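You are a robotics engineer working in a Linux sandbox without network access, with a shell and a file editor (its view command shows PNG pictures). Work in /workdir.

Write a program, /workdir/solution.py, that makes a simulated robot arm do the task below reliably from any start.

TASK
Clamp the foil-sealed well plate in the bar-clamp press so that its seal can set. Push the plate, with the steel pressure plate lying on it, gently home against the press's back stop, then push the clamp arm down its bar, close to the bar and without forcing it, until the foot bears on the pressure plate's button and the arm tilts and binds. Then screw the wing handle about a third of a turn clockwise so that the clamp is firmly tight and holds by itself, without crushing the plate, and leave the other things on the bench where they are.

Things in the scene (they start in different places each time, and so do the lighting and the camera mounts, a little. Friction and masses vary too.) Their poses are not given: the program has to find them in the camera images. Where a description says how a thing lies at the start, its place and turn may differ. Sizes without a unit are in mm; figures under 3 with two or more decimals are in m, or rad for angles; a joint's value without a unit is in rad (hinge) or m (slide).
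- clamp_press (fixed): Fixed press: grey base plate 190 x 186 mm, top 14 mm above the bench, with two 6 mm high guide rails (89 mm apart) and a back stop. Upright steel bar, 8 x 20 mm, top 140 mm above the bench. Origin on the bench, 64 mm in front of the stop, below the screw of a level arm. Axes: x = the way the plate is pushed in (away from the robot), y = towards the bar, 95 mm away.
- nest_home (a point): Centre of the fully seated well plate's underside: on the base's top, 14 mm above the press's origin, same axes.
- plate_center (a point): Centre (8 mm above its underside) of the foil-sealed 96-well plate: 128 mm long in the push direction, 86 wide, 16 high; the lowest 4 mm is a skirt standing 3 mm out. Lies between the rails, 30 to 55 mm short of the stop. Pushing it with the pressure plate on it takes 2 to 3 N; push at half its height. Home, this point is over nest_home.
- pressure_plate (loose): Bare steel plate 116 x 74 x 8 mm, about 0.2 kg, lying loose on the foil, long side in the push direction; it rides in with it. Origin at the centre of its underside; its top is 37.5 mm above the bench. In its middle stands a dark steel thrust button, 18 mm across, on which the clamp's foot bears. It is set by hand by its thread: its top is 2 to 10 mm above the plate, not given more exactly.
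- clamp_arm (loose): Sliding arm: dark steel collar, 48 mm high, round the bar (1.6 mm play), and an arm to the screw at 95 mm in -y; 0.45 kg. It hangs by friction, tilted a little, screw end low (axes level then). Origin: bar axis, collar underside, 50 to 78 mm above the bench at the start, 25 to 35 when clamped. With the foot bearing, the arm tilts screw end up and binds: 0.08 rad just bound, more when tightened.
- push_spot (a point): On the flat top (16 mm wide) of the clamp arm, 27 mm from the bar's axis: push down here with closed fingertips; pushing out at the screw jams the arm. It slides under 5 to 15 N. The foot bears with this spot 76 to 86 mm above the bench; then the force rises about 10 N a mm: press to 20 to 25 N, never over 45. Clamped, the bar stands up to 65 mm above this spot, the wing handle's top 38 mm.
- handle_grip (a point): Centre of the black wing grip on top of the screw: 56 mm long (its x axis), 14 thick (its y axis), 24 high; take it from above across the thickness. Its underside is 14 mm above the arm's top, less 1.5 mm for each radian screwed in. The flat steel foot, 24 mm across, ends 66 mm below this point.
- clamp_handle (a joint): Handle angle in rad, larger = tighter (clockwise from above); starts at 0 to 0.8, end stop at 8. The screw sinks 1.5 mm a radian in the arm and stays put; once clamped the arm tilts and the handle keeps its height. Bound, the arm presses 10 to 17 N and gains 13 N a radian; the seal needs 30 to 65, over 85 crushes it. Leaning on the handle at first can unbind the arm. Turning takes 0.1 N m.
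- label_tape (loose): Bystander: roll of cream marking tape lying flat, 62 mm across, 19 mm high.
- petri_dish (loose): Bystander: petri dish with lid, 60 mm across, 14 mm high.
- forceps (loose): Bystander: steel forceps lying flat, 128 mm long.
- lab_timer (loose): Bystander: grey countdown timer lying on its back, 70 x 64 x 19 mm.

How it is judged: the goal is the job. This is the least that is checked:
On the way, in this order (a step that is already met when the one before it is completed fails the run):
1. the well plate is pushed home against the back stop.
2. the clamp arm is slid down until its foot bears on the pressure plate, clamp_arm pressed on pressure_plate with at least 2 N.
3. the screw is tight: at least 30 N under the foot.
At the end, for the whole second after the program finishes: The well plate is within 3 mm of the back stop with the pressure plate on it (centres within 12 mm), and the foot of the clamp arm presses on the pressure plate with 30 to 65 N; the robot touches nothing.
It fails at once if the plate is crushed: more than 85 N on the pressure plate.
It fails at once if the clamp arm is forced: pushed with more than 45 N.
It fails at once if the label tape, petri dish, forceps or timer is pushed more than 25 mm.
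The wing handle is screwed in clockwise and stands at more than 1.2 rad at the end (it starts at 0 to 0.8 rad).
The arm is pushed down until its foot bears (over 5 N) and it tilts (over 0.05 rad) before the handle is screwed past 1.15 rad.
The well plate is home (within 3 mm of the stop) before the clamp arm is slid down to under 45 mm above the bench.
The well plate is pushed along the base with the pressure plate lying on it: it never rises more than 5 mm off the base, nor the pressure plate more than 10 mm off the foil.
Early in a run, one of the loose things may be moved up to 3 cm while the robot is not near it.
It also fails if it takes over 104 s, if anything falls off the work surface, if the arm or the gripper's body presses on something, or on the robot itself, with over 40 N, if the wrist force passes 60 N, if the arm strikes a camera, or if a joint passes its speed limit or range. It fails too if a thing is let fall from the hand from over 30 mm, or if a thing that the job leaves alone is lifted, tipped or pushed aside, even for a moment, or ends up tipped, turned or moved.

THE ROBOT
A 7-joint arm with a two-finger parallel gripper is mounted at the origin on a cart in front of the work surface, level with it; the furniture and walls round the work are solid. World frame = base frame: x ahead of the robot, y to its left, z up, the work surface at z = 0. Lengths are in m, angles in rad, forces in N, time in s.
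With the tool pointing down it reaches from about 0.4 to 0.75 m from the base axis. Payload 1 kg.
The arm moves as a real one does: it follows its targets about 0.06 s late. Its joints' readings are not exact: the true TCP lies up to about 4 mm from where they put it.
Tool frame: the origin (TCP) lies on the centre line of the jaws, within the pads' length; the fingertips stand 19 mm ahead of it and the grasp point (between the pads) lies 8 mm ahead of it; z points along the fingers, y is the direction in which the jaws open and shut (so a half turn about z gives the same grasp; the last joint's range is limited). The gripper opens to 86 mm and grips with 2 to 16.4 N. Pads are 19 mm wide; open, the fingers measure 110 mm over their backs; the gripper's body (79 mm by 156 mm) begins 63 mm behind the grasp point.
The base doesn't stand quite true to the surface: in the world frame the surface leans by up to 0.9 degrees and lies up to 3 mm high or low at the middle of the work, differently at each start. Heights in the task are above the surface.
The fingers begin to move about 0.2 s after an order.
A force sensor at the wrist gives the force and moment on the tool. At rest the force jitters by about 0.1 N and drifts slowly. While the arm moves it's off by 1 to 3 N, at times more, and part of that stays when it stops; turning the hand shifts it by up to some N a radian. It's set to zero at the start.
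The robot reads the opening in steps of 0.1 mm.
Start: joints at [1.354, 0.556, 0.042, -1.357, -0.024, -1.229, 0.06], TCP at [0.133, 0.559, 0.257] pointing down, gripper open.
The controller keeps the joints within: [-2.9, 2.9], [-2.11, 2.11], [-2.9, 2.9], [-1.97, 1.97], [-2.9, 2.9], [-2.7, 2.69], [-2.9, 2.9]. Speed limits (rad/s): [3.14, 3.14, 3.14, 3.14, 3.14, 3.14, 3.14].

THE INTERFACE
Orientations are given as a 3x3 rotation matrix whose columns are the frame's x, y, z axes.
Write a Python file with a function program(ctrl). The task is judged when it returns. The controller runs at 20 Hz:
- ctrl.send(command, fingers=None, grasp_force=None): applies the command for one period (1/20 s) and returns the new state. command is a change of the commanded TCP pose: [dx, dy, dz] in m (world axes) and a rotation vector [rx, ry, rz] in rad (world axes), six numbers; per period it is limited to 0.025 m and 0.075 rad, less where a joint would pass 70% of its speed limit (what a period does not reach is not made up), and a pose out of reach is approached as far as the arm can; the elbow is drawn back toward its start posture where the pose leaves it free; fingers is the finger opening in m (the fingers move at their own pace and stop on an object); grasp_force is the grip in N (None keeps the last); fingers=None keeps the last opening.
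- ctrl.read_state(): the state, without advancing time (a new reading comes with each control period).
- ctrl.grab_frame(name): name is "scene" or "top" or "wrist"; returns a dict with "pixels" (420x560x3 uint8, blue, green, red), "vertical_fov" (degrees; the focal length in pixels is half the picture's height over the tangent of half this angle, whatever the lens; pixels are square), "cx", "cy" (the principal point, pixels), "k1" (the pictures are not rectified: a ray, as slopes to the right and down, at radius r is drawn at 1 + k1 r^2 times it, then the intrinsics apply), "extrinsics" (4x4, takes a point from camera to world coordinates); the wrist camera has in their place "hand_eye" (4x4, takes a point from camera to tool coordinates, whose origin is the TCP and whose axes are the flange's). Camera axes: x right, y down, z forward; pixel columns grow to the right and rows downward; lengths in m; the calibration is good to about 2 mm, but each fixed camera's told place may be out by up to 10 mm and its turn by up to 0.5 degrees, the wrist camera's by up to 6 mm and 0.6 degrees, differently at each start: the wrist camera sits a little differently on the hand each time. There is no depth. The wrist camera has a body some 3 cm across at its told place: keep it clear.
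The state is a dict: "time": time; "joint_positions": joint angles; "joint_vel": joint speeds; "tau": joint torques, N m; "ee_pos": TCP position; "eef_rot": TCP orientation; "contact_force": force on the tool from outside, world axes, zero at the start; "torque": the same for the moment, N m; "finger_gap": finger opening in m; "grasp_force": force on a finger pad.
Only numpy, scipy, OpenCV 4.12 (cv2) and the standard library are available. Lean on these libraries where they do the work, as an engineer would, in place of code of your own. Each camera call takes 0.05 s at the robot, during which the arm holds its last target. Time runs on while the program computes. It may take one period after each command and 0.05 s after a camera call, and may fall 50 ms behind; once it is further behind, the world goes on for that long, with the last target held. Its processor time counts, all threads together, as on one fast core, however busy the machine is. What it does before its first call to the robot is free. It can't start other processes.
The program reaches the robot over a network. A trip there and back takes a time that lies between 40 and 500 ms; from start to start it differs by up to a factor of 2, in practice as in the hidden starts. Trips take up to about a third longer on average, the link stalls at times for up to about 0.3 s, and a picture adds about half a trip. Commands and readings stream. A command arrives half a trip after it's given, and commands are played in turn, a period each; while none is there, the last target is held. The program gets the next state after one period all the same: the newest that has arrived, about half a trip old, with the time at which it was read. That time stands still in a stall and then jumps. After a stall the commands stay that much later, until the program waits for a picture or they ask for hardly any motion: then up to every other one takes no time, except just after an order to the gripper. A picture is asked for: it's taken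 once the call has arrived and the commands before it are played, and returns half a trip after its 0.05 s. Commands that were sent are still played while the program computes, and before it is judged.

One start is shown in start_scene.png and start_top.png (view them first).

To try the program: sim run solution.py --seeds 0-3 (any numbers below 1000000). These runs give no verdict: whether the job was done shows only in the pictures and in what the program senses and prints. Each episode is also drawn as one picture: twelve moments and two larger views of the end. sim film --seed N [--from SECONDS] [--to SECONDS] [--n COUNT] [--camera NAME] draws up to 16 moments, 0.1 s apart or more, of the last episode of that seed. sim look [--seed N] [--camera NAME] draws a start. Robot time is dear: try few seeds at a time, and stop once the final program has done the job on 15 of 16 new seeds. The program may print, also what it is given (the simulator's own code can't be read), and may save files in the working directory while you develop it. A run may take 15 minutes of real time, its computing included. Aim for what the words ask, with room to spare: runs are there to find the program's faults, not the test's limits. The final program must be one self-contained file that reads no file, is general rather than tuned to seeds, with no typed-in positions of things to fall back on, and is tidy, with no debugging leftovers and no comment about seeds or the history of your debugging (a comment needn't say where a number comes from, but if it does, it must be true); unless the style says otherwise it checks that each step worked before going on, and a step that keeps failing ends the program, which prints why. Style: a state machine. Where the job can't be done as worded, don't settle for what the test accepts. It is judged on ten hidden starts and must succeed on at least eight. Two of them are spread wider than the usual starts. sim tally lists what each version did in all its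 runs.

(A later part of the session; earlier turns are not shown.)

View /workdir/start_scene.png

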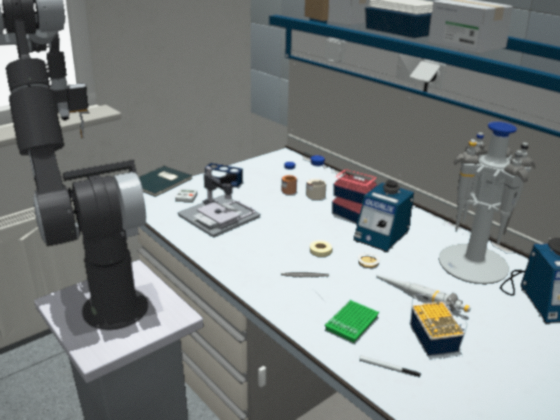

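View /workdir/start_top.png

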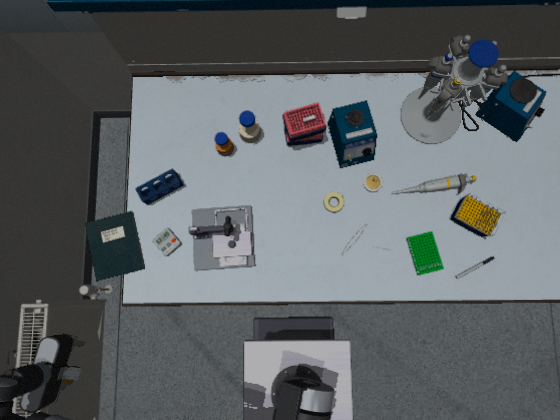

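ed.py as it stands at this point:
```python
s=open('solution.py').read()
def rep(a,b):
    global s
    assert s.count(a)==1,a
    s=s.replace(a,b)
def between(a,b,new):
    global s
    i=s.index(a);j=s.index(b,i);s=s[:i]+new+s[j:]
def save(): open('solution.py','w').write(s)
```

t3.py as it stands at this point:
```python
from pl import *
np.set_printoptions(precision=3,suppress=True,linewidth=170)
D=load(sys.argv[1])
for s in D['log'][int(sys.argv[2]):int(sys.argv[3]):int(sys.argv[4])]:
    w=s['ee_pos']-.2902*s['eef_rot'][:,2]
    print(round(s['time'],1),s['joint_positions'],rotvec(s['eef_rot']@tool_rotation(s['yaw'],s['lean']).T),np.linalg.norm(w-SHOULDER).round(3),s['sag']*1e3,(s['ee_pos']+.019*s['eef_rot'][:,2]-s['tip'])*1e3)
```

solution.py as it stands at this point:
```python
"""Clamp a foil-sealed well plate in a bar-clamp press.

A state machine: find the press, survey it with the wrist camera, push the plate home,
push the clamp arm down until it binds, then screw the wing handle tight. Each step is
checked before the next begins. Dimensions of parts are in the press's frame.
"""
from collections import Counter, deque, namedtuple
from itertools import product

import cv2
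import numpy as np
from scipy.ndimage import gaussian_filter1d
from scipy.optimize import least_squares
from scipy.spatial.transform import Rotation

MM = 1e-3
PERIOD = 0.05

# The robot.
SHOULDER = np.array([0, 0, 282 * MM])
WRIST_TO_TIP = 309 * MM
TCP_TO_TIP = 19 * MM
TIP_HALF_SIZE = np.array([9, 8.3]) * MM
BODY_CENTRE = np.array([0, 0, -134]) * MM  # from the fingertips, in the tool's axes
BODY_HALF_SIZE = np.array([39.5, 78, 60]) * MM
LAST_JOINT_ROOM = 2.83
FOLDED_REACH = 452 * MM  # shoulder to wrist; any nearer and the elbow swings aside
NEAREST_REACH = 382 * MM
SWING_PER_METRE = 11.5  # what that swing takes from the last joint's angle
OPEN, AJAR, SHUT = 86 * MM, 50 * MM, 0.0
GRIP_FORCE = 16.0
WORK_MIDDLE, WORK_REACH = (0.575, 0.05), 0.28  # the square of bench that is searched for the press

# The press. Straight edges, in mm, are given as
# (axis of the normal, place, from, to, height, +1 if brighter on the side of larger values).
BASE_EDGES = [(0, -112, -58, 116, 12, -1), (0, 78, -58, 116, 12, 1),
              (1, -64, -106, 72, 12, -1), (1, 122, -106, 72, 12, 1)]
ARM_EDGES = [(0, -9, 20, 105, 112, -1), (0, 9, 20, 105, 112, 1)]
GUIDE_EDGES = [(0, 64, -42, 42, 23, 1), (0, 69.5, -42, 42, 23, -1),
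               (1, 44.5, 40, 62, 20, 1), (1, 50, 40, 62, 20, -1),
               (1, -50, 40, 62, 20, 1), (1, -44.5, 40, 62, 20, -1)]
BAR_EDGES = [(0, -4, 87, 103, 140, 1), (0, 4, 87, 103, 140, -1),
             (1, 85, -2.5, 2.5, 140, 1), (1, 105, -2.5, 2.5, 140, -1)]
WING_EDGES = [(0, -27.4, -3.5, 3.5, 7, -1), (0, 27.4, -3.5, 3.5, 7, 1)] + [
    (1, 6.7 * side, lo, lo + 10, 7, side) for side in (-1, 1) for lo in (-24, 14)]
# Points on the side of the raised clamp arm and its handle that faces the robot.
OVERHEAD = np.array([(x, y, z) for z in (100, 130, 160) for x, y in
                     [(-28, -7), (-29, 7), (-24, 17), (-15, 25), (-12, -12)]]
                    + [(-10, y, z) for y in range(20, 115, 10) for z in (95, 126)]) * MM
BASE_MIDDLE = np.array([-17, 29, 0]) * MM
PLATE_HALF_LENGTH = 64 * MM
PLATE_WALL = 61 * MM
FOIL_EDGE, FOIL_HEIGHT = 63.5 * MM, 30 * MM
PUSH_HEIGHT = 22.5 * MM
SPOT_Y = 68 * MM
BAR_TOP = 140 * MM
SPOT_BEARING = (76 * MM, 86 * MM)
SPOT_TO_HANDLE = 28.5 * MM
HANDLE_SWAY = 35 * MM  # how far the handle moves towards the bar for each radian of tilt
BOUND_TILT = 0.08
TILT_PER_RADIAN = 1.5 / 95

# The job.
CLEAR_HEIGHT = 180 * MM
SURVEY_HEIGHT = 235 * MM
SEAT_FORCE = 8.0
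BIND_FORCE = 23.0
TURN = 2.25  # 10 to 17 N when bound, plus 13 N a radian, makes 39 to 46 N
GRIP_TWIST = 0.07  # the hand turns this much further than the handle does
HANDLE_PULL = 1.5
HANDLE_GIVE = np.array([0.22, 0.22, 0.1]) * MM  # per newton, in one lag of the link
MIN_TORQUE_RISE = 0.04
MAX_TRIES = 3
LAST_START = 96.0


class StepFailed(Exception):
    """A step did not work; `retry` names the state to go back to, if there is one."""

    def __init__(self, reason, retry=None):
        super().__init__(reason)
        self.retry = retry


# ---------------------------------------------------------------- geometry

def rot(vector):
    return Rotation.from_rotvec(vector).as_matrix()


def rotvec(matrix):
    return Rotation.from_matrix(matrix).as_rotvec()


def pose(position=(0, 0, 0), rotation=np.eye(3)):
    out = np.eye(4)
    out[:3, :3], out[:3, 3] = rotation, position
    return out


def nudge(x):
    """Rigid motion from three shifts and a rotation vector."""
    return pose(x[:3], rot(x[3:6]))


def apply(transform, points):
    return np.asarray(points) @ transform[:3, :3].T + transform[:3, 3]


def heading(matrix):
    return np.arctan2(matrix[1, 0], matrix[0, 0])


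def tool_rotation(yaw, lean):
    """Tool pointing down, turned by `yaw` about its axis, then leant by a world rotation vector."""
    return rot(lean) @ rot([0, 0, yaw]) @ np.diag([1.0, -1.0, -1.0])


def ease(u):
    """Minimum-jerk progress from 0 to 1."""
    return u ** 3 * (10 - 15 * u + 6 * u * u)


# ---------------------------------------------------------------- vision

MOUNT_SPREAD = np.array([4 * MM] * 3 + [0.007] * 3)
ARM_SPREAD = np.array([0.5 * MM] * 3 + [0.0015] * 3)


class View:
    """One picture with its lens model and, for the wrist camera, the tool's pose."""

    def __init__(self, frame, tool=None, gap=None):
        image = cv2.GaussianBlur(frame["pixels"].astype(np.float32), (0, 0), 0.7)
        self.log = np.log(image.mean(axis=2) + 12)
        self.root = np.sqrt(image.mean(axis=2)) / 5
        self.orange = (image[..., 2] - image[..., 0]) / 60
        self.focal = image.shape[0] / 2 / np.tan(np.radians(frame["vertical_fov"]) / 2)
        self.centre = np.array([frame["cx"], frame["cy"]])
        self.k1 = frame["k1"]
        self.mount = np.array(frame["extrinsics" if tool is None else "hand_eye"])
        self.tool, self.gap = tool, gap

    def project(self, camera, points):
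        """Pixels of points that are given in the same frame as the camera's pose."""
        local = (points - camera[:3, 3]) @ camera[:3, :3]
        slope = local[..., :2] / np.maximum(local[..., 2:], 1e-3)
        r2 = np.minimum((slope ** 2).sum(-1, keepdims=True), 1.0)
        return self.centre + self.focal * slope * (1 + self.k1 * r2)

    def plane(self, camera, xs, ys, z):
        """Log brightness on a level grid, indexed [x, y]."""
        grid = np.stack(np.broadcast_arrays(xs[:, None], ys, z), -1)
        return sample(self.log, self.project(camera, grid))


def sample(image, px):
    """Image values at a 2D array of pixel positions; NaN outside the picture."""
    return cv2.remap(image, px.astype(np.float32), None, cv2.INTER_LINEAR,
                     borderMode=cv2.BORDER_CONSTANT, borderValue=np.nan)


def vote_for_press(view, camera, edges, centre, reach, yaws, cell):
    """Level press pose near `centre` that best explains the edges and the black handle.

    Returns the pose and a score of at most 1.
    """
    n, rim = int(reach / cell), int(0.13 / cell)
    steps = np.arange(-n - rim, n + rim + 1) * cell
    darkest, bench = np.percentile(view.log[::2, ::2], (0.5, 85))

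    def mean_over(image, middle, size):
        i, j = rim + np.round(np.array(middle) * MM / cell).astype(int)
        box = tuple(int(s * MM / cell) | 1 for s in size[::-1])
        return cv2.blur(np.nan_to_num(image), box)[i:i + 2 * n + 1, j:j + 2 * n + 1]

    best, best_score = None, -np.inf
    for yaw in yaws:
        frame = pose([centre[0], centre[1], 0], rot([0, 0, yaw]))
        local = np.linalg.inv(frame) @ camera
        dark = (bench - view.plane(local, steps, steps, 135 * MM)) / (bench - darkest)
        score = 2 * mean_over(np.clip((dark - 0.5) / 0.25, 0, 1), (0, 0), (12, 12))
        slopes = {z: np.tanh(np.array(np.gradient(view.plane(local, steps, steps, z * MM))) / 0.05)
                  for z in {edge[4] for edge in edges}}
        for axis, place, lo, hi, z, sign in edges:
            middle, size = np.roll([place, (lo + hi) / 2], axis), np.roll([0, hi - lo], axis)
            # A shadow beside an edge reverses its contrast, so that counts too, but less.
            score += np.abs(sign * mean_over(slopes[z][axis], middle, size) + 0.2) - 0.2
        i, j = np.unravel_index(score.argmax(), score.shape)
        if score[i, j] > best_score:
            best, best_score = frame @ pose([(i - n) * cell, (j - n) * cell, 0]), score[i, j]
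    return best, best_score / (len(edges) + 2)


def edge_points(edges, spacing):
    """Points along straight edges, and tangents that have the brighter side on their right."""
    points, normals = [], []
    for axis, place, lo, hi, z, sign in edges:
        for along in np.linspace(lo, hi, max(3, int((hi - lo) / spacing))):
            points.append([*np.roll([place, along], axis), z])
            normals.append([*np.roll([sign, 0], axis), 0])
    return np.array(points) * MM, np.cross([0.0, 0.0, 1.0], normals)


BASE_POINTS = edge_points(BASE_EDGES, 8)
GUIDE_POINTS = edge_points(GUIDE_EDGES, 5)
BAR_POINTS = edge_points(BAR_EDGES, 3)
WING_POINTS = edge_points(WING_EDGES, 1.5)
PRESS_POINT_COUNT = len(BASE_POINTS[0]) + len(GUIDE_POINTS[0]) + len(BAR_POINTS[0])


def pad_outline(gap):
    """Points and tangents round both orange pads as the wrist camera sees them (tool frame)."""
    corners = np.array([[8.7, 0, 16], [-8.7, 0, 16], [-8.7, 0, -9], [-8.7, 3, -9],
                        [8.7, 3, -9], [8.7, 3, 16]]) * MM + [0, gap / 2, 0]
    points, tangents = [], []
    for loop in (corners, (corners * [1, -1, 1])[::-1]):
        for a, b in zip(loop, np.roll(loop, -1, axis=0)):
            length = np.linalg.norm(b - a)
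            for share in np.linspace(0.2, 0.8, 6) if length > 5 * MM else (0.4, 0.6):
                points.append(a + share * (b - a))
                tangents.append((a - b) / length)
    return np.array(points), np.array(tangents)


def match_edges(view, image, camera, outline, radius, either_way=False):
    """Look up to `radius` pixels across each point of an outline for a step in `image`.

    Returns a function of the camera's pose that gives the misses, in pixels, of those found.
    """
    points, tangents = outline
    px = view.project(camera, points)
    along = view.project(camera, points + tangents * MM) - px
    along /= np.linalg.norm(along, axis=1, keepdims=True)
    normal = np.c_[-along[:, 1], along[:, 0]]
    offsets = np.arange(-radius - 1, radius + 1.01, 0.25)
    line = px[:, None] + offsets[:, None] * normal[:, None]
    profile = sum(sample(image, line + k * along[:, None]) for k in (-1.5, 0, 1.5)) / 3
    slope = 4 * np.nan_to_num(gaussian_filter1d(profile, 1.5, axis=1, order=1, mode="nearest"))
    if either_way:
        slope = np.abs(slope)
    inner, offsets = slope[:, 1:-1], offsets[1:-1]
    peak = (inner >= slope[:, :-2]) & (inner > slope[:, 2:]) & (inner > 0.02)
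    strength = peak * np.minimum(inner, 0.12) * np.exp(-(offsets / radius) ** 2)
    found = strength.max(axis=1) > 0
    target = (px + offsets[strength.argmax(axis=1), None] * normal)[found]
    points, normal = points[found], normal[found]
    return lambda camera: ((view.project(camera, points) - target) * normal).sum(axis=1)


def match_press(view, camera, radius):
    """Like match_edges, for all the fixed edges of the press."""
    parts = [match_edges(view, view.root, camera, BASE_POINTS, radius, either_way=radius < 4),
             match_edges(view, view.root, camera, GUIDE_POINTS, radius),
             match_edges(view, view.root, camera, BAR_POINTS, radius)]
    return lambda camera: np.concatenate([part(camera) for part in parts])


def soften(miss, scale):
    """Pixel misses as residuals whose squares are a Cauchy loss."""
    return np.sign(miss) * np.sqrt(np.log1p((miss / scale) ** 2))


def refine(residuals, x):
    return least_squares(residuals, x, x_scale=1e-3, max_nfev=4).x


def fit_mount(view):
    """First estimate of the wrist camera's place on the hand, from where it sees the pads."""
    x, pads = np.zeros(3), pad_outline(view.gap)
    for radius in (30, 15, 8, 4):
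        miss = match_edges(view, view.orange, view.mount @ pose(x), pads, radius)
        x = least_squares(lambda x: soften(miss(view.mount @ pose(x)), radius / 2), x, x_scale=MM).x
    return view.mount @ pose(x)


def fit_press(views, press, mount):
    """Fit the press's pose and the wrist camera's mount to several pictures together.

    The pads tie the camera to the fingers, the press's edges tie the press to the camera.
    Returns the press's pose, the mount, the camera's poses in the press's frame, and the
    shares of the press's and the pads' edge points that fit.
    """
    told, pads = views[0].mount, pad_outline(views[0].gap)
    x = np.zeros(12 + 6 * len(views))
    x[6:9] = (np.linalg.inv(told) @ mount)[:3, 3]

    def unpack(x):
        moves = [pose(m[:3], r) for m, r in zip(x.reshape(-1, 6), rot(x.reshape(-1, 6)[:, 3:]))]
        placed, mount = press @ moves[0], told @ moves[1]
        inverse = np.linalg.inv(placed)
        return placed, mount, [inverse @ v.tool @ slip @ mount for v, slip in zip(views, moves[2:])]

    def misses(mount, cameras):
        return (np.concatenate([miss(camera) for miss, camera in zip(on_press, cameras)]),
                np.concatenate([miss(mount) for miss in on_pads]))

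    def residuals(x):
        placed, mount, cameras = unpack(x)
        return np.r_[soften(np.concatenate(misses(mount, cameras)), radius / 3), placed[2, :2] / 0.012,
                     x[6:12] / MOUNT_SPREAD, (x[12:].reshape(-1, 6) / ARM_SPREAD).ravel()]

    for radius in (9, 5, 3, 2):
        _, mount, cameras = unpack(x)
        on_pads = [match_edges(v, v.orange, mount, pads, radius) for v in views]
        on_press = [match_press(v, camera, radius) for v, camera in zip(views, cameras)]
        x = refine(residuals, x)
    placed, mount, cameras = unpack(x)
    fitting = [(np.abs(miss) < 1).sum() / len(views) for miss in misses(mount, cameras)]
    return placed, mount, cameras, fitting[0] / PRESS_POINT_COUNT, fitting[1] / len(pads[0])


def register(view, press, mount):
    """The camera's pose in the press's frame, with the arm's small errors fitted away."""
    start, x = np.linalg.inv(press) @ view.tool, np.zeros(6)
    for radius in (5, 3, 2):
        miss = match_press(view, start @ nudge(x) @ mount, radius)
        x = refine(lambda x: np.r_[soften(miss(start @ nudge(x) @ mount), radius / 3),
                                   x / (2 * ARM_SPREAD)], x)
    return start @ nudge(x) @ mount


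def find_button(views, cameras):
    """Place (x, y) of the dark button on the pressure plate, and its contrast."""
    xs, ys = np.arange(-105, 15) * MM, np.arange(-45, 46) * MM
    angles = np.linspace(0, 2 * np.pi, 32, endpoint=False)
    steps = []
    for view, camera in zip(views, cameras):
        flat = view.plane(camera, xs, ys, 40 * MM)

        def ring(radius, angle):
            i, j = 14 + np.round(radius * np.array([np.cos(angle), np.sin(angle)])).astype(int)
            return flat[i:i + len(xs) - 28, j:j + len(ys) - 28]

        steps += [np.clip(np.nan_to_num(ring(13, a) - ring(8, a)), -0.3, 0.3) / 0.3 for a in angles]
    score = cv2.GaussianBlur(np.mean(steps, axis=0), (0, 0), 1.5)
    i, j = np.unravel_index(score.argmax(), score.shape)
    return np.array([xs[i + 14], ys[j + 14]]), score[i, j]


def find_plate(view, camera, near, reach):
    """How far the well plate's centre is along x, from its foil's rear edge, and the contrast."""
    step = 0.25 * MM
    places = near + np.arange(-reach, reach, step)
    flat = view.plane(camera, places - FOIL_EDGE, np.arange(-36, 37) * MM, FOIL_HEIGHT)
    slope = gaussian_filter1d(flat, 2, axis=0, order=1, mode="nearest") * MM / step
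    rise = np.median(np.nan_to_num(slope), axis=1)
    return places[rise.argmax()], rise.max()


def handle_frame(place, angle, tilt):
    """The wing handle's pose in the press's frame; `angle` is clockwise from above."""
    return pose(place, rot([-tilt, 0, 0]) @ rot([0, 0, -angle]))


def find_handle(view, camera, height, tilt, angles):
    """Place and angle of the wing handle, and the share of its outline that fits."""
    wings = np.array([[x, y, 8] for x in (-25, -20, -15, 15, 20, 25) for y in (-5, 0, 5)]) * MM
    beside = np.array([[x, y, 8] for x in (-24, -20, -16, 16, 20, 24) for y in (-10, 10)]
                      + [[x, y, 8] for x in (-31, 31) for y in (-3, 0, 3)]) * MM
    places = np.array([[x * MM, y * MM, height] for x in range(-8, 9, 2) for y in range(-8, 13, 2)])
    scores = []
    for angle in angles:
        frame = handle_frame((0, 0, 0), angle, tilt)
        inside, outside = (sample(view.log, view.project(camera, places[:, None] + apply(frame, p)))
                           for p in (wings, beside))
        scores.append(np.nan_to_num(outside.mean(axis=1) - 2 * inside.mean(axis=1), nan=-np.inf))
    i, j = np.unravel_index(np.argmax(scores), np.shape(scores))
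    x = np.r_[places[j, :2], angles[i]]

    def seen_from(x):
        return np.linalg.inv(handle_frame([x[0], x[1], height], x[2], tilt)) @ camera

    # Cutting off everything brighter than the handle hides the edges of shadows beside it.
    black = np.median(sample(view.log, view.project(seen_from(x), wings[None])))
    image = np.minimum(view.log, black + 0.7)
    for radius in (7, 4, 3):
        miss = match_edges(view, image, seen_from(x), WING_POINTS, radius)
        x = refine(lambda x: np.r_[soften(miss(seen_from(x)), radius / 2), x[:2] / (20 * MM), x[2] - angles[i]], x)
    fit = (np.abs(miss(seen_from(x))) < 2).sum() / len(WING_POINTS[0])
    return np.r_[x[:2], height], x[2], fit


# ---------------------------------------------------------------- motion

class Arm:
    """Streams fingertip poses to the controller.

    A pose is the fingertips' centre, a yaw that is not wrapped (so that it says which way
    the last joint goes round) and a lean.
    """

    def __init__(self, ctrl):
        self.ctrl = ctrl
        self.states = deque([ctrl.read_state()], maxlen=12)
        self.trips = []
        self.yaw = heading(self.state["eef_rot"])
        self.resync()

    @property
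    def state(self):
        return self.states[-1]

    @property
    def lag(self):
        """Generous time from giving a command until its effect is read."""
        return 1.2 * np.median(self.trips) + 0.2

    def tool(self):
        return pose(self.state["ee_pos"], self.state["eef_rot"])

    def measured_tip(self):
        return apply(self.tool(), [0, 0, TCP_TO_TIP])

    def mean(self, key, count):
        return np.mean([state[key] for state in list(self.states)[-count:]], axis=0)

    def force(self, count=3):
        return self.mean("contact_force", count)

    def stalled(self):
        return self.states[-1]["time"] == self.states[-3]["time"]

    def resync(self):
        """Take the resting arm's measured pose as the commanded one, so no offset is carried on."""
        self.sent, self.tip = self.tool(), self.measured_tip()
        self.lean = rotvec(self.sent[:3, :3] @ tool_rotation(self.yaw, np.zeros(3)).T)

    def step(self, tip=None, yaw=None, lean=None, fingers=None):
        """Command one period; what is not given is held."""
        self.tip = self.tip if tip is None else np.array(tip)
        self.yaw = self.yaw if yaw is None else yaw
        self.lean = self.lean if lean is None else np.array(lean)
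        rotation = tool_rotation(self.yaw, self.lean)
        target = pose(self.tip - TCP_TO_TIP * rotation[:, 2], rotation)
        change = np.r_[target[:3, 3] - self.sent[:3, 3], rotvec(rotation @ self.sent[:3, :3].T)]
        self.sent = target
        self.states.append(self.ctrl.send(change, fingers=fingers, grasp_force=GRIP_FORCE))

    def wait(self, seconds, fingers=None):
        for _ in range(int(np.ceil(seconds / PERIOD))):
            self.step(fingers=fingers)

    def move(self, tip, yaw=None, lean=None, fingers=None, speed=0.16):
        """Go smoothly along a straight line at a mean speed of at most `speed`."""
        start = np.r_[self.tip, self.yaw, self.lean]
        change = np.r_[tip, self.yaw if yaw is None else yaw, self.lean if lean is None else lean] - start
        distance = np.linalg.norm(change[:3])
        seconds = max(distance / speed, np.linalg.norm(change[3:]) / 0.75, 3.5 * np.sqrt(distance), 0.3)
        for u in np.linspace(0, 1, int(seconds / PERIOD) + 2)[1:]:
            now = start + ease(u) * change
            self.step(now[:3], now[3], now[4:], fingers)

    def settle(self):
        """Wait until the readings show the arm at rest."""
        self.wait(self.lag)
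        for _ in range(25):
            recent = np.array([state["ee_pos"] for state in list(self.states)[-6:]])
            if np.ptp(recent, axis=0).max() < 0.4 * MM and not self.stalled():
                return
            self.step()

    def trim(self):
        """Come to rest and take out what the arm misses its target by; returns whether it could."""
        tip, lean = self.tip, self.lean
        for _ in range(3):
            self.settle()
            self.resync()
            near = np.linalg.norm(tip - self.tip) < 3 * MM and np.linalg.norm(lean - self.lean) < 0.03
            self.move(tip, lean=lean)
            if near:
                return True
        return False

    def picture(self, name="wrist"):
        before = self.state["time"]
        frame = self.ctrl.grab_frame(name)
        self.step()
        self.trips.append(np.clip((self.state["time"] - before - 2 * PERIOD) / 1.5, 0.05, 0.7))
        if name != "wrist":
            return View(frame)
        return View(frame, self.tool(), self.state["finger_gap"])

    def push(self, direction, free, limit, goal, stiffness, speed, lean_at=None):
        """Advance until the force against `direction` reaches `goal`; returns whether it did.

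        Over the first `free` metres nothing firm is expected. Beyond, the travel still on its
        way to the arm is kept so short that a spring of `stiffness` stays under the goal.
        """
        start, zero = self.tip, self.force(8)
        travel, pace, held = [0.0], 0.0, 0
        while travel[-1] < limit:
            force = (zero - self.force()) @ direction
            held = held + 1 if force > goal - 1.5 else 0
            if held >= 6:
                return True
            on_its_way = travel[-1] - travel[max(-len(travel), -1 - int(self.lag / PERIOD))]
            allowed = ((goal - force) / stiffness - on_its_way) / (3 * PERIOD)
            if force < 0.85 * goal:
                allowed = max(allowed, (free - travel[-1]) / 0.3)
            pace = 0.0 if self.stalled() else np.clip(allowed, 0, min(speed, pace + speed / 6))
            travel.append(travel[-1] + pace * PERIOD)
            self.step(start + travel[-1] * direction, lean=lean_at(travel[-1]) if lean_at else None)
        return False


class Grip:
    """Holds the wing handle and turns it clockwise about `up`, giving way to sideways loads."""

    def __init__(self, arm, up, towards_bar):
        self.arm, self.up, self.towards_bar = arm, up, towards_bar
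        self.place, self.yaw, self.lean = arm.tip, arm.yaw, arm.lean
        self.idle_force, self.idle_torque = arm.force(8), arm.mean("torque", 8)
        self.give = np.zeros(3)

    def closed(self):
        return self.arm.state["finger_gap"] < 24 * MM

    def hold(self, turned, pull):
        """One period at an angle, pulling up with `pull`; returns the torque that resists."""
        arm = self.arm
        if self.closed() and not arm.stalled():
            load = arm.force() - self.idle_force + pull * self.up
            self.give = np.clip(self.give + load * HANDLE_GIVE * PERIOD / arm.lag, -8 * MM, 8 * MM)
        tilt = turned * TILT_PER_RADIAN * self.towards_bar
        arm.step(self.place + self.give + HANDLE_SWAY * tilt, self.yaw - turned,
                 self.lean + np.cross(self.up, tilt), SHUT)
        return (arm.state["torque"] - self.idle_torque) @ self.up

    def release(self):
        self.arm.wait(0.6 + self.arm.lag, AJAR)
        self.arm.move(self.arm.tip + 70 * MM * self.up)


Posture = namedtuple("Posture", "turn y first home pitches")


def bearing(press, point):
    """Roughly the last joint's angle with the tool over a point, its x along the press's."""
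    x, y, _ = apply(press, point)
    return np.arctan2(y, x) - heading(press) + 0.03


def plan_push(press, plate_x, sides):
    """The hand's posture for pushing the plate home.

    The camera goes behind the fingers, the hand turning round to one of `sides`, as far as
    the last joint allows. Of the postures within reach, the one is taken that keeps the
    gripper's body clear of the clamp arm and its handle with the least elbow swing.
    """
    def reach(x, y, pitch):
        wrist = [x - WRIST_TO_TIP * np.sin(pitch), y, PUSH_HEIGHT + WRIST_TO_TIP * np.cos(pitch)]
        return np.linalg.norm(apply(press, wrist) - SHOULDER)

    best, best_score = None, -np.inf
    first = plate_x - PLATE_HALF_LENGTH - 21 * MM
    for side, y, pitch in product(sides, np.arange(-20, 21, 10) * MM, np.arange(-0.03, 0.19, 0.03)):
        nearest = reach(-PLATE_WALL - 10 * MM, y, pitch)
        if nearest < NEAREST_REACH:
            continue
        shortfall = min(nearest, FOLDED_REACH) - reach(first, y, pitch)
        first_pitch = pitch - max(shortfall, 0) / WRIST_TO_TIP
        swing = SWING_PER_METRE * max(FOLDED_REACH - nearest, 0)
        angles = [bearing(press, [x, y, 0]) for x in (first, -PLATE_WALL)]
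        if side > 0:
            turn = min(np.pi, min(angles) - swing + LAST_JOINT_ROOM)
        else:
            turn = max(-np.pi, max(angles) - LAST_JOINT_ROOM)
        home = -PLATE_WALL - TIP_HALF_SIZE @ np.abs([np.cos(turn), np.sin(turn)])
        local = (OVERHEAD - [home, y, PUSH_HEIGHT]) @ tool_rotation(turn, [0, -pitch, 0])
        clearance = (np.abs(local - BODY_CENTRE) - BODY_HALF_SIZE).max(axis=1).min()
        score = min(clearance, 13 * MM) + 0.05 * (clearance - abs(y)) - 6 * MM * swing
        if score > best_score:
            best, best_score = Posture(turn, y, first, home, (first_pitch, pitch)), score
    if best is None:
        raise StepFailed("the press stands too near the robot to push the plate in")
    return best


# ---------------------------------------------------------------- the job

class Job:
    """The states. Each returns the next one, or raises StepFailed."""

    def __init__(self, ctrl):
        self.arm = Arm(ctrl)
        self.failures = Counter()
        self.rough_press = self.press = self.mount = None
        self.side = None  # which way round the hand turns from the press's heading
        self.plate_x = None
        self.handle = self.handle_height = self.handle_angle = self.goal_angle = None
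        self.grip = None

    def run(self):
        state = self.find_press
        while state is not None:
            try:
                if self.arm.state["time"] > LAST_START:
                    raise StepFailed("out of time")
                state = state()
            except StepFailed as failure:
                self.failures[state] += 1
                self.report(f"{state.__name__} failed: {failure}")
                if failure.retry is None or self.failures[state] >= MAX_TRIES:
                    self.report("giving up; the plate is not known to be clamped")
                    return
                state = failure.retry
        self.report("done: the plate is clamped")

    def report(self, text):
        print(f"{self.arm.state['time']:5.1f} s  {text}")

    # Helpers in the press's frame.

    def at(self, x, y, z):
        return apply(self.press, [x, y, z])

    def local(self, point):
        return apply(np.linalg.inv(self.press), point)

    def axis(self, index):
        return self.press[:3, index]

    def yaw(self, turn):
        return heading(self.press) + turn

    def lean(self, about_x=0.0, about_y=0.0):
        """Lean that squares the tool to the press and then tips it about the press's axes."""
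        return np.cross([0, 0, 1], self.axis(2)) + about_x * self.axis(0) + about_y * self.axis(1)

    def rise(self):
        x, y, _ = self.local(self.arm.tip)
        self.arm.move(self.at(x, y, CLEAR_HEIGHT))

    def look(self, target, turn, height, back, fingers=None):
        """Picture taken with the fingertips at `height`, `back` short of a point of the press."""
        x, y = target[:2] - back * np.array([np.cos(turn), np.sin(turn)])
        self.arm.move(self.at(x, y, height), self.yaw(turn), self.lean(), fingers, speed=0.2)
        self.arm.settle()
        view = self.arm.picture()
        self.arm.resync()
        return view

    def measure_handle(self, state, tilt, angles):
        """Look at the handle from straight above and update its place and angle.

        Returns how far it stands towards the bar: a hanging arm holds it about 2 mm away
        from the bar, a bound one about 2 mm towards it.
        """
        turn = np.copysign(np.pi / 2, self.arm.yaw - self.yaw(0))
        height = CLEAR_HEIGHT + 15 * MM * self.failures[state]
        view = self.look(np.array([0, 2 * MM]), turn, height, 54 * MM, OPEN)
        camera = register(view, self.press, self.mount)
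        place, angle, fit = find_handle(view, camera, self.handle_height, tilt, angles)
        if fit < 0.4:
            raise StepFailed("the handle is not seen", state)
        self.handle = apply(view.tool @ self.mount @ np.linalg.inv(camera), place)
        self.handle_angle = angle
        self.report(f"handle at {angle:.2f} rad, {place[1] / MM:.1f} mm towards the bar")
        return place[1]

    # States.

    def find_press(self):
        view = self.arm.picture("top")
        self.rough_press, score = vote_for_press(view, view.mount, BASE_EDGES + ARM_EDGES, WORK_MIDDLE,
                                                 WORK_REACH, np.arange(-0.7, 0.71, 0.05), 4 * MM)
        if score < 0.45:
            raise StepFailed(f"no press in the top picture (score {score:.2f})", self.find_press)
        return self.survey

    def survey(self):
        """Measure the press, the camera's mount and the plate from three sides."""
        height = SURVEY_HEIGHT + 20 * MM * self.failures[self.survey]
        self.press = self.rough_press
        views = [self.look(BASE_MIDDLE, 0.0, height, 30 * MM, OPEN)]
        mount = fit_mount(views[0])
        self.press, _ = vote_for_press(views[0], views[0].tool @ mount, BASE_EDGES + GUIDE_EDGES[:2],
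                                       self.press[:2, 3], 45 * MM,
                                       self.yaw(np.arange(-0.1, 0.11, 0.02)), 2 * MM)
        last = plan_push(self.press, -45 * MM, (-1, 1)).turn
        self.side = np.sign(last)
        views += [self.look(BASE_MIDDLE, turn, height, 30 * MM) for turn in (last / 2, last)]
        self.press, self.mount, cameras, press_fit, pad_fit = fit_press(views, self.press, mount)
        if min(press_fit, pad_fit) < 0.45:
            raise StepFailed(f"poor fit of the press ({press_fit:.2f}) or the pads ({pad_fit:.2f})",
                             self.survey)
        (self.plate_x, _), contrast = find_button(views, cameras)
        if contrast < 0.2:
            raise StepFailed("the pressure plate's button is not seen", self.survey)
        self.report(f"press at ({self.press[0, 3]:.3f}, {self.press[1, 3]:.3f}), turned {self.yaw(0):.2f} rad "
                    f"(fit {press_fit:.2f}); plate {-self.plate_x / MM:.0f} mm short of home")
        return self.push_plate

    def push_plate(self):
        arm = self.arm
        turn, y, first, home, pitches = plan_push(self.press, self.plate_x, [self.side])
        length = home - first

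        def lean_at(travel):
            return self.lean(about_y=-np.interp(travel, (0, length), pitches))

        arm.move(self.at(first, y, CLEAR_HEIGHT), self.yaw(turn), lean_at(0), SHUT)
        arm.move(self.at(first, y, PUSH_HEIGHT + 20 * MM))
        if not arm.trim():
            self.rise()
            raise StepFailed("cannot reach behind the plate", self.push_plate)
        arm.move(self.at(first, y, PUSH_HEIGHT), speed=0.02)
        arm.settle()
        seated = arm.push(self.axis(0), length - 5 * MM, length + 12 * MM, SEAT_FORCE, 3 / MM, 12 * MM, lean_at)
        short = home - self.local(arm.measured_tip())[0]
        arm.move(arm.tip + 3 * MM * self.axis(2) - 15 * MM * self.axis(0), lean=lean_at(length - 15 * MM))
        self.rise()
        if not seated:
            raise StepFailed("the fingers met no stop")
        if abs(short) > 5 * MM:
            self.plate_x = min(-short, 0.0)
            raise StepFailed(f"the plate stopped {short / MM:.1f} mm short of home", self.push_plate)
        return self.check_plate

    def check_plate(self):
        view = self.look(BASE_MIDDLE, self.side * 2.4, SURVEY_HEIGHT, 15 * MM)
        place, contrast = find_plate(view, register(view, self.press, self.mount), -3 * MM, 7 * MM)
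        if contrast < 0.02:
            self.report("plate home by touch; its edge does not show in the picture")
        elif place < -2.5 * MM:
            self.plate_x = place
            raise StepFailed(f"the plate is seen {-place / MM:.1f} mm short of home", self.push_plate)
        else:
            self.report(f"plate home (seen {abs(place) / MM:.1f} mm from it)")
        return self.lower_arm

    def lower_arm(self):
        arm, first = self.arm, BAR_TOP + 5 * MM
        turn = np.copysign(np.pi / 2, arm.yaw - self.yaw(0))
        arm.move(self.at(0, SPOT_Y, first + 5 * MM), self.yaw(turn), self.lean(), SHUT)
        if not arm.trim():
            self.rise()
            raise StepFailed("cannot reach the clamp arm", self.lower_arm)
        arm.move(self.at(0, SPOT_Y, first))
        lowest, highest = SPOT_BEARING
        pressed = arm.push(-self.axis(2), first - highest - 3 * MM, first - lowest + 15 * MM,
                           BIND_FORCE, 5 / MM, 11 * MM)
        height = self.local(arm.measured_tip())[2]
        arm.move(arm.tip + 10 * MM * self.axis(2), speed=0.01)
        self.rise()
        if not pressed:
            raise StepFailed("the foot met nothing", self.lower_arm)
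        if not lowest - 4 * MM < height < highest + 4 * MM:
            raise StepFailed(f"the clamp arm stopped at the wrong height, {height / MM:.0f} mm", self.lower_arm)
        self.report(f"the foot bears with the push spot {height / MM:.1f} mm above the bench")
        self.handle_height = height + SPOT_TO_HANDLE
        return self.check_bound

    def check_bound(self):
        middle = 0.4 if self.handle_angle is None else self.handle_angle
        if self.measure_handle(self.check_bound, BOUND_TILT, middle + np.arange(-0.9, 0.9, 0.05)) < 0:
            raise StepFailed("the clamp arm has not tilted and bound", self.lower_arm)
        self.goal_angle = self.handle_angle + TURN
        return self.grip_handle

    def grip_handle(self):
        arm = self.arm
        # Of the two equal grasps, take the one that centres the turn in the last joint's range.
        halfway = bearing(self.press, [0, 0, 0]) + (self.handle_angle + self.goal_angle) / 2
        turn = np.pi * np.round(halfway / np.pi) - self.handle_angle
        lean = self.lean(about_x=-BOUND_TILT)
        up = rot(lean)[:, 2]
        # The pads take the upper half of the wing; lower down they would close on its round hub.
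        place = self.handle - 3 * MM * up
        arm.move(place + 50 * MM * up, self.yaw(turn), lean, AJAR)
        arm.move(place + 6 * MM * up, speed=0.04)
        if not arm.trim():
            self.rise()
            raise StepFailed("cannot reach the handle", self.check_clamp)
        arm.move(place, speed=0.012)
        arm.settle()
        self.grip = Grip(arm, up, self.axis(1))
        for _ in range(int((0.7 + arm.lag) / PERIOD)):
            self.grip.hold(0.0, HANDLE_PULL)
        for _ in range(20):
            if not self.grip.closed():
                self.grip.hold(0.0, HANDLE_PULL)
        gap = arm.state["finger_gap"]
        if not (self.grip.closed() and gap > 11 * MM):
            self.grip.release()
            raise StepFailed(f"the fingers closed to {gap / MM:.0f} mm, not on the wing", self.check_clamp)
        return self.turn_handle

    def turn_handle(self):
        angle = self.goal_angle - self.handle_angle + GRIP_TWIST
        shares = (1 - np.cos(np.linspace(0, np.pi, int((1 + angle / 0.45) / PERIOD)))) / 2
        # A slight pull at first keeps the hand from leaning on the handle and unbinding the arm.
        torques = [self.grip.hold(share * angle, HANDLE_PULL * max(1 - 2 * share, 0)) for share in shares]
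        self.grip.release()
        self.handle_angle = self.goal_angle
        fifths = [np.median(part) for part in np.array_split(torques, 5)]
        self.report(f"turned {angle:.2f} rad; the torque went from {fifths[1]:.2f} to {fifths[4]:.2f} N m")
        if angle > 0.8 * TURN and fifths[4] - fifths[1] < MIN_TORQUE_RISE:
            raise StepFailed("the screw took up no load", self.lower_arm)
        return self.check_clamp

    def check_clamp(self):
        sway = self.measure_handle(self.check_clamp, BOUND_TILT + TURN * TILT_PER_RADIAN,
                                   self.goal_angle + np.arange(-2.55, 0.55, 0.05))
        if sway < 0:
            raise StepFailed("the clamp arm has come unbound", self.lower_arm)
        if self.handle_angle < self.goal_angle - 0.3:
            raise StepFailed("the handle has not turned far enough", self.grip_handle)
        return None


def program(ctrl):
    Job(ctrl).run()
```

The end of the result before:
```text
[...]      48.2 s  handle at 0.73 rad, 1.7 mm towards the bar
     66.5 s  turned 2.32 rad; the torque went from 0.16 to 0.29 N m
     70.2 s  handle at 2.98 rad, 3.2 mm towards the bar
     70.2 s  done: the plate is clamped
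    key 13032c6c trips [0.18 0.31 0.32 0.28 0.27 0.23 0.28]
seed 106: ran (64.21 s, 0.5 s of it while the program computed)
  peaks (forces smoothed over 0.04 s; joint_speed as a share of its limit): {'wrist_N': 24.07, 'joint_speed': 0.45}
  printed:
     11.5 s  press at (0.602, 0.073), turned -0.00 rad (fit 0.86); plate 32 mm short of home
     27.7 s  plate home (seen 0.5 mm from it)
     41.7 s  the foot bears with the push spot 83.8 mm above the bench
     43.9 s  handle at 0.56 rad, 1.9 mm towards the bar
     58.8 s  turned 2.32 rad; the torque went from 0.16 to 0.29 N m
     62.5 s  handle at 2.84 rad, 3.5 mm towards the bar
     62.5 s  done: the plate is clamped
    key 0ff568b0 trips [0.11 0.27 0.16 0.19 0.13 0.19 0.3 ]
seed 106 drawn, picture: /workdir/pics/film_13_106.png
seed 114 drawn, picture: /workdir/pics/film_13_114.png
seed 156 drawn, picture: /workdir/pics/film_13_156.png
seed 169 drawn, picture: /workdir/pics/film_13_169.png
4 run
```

```bash
cd /workdir; python3 - <<'E'
from ed import *
rep("""        score = 2 * mean_over(np.clip((dark - 0.5) / 0.25, 0, 1), (0, 0), (12, 12))
""","""        black = np.clip((dark - 0.5) / 0.25, 0, 1)
        # The handle is black, but little else of the press is.
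        score = 2 * mean_over(black, (0, 0), (12, 12)) - 3 * mean_over(black, (-17, 29), (170, 170))
""")
rep("""        x = refine(lambda x: np.r_[soften(miss(seen_from(x)), radius / 2), x[:2] / (20 * MM), x[2] - angles[i]], x)
""","""        x = refine(lambda x: np.r_[soften(miss(seen_from(x)), radius / 2),
                                   x[:2] / (20 * MM), x[2] - angles[i]], x)
""")
rep("(0.575, 0.05), 0.28 ","(0.56, 0.06), 0.24 ")
rep("if score < 0.45:","if score < 0.35:")
save()
E
cat > t6.py <<'E'
from solution import *
import pickle,glob
from multiprocessing import Pool
cv2.setNumThreads(1)
top,fr,log=pickle.load(open('d/p1.pkl','rb'))
def one(f):
    im=cv2.imread(f);v=View(dict(top,pixels=im));go=lambda v:vote_for_press(v,v.mount,BASE_EDGES+ARM_EDGES,WORK_MIDDLE,WORK_REACH,np.arange(-.7,.71,.05),0.004)
    P,s=go(v)
    c=v.project(v.mount,apply(P,np.array([[-125,-80,12],[95,-80,12],[95,140,12],[-125,140,12]])*MM))
    cv2.fillPoly(im,[np.int32(c.round())],np.median(im[270:290,150:400].reshape(-1,3),0).tolist())
    Q,s2=go(View(dict(top,pixels=im)));return [*P[:2,3],s,s2]
R=np.array(Pool(4).map(one,open('looks.txt').read().split()));print(R.min(0),R.max(0),np.sort(R[:,2]-R[:,3])[:8].round(2),np.sort(R[:,2])[:5])
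for k in glob.glob('d/r_*.pkl'):
    D=pickle.load(open(k,'rb'));v=View(D['fr'][0][1]);P,s=vote_for_press(v,v.mount,BASE_EDGES+ARM_EDGES,WORK_MIDDLE,WORK_REACH,np.arange(-.7,.71,.05),0.004)
    i=D['fr'][1][2];w=View(D['fr'][1][1],pose(D['log'][i]['ee_pos'],D['log'][i]['eef_rot']),D['log'][i]['finger_gap'])
    Q,s2=vote_for_press(w,w.tool@fit_mount(w),BASE_EDGES+GUIDE_EDGES[:2],P[:2,3],45*MM,heading(P)+np.arange(-.1,.11,.02),2*MM)
    print(k,((P-D['press'])[:2,3]/MM).round(),round(heading(P)-heading(D['press']),2),round(s,2),((Q-D['press'])[:2,3]/MM).round(),round(heading(Q)-heading(D['press']),3),round(s2,2))
E
python3 t6.py; python3 pl.py 111b9421 12 60 m2.png; python3 t3.py 111b9421 260 520 30; sim film --seed 114 --from 17 --to 27 --n 6 --camera scene
```

View /workdir/m2.png

```text
[ 0.45935486 -0.06513801  0.54289938  0.43968648] [0.65268469 0.24636244 0.94460506 0.58416867] [0.01 0.05 0.08 0.12 0.15 0.16 0.16 0.17] [0.54289938 0.60517626 0.60704229 0.64500628 0.64783756]
d/r_129cc4a7.pkl [-23.  -2.] -0.05 0.78 [1. 1.] 0.01 0.82
d/r_0ff568b0.pkl [-2. -5.] 0.0 0.83 [0. 1.] 0.005 0.88
d/r_10117eb7.pkl [ 5. 10.] 0.04 0.9 [ 0. -1.] 0.002 0.9
d/r_126c841d.pkl [-7. -7.] 0.02 0.63 [-1.  1.] -0.001 0.86
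d/r_111b9421.pkl [-14.  -8.] 0.03 0.88 [ 1. -0.] -0.006 0.95
d/r_1189a260.pkl [  3. -14.] 0.05 0.87 [ 2. -1.] -0.011 0.87
d/r_13032c6c.pkl [-8.  7.] 0.03 0.62 [1. 0.] -0.01 0.85
d/r_12413705.pkl [8. 3.] -0.0 0.94 [ 2. -0.] -0.004 0.9
d/r_12fd040a.pkl [4. 2.] -0.02 0.86 [-0.  1.] -0.003 0.88
14.9 [ 0.268  0.711 -0.662 -1.961  0.619 -0.716  2.241] [ 0.002 -0.001 -0.002] 0.393 [0. 0. 0.] [ 0.776 -0.274 33.953]
16.4 [ 0.273  0.831 -0.698 -1.964  0.801 -0.683  2.076] [-0.001 -0.     0.   ] 0.384 [0. 0. 0.] [ 0.018 -0.142  0.3  ]
17.9 [ 0.264  0.885 -0.701 -1.965  0.886 -0.666  2.   ] [-0.     0.    -0.001] 0.381 [0. 0. 0.] [-0.257 -0.249  0.14 ]
19.4 [ 0.251  0.871 -0.682 -1.962  0.913 -0.642  1.98 ] [-0.001  0.011 -0.001] 0.382 [0. 0. 0.] [-4.109 -0.519  0.051]
20.9 [ 0.233  0.853 -0.654 -1.957  0.953 -0.608  1.948] [-0.001  0.01  -0.001] 0.384 [0. 0. 0.] [-3.378 -0.505  0.133]
22.4 [ 0.213  0.838 -0.625 -1.954  0.991 -0.575  1.915] [-0.     0.002 -0.001] 0.385 [0. 0. 0.] [-0.873 -0.211  0.135]
23.9 [ 0.205  0.832 -0.614 -1.954  1.005 -0.564  1.902] [ 0.     0.001 -0.   ] 0.385 [0. 0. 0.] [-1.719 -0.298  0.091]
25.4 [ 0.204  0.833 -0.614 -1.952  1.003 -0.568  1.906] [ 0.005 -0.015 -0.003] 0.386 [0. 0. 0.] [ 3.005  0.951 -1.042]
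26.9 [ 0.371  0.732 -0.843 -1.877  0.791 -0.815  2.123] [ 0.001  0.001 -0.001] 0.408 [0. 0. 0.] [ -1.087  -0.367 -59.746]
picture: /workdir/pics/part_1_114.png
```

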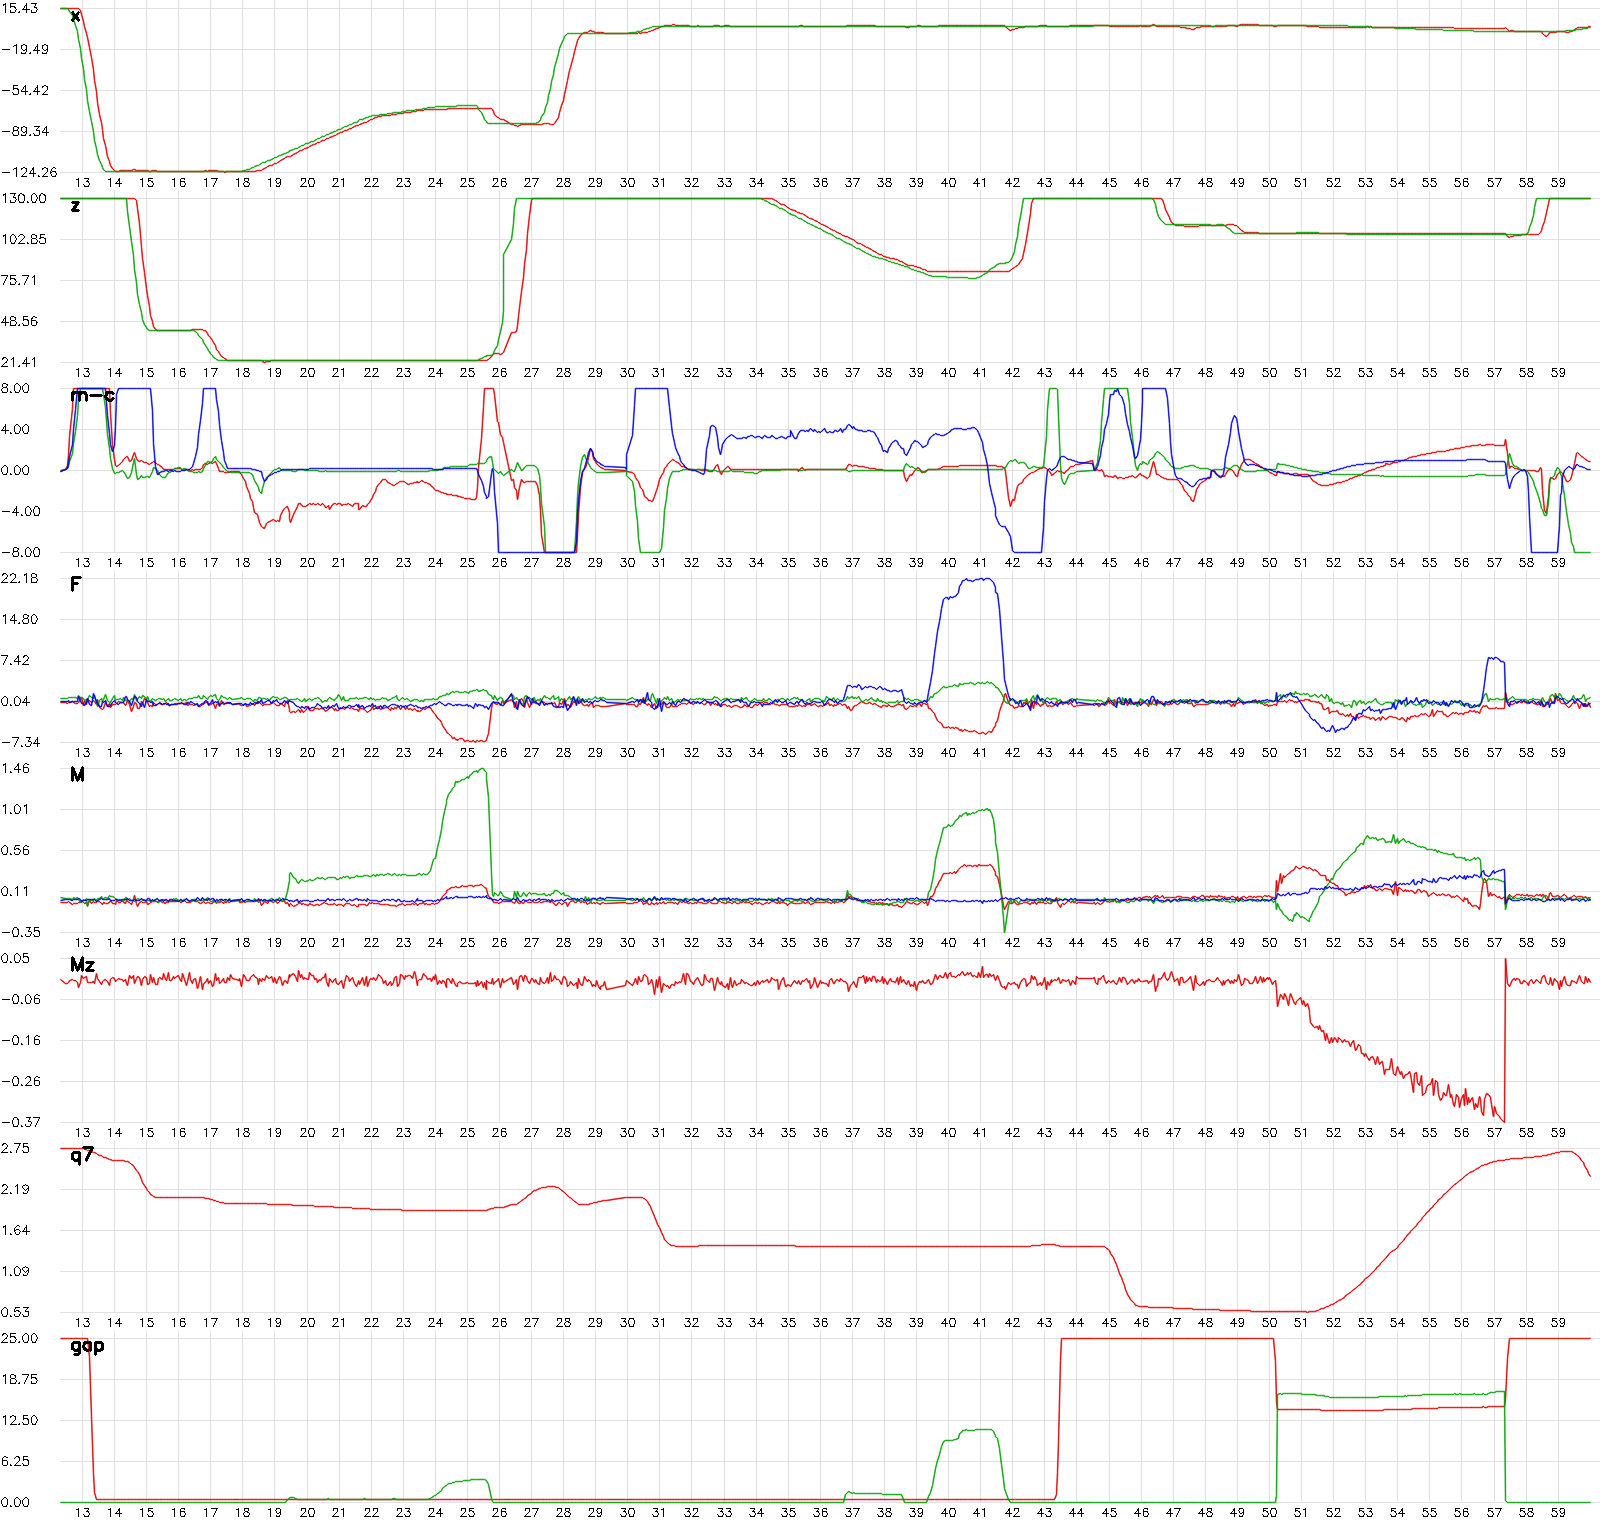

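```bash
cd /workdir; python3 - <<'E'
from ed import *
rep("""        self.orange = ""","""        tint = np.log(image + 12) - self.log[..., None]
        self.colour = np.linalg.norm(tint - np.median(tint[::4, ::4], axis=(0, 1)), axis=2)
        self.orange = """)
rep('''    def plane(self, camera, xs, ys, z):
        """Log brightness on a level grid, indexed [x, y]."""''','''    def plane(self, camera, xs, ys, z, image=None):
        """Log brightness, or another image, on a level grid, indexed [x, y]."""''')
rep("return sample(self.log, self.project(camera, grid))","return sample(self.log if image is None else image, self.project(camera, grid))")
rep("""        # The handle is black, but little else of the press is.
        score = 2 * mean_over(black, (0, 0), (12, 12)) - 3 * mean_over(black, (-17, 29), (170, 170))
""","""        coloured = np.clip(view.plane(local, steps, steps, 135 * MM, view.colour) / 0.1 - 1, 0, 1)
        # The handle is black, but little else of the press is, and none of it is coloured.
        score = (2 * mean_over(black * (1 - coloured), (0, 0), (12, 12))
                 - 3 * mean_over(np.maximum(black, coloured), (-17, 29), (170, 170)))
""")
rep("""        if nearest < NEAREST_REACH:
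            continue
""","")
rep("""        score = min(clearance, 13 * MM) + 0.05 * (clearance - abs(y)) - 6 * MM * swing
""","""        score = (min(clearance, 13 * MM) + 0.05 * (clearance - abs(y))
                 - 6 * MM * swing - max(NEAREST_REACH - nearest, 0))
""")
rep("""    if best is None:
        raise StepFailed("the press stands too near the robot to push the plate in")
""","")
save()
E
python3 t6.py
```

```text
[ 0.45935486 -0.06513801  0.54243703  0.20246604] [0.65268469 0.24636244 0.94460506 0.4272952 ] [0.17 0.22 0.32 0.32 0.33 0.34 0.34 0.36] [0.54243703 0.60517626 0.60704229 0.64500628 0.64783756]
d/r_129cc4a7.pkl [-23.  -2.] -0.05 0.78 [1. 1.] 0.01 0.82
d/r_0ff568b0.pkl [-2. -5.] 0.0 0.83 [0. 1.] 0.005 0.87
d/r_10117eb7.pkl [ 5. 10.] 0.04 0.9 [ 0. -1.] 0.002 0.9
d/r_126c841d.pkl [-7. -7.] 0.02 0.63 [-1.  1.] -0.001 0.86
d/r_111b9421.pkl [-14.  -8.] 0.03 0.88 [ 1. -0.] -0.006 0.95
d/r_1189a260.pkl [  3. -14.] 0.05 0.87 [ 2. -1.] -0.011 0.87
d/r_13032c6c.pkl [-8.  7.] 0.03 0.62 [1. 0.] -0.01 0.83
d/r_12413705.pkl [8. 3.] -0.0 0.94 [ 2. -0.] -0.004 0.89
d/r_12fd040a.pkl [4. 2.] -0.02 0.86 [-0.  1.] -0.003 0.87
```

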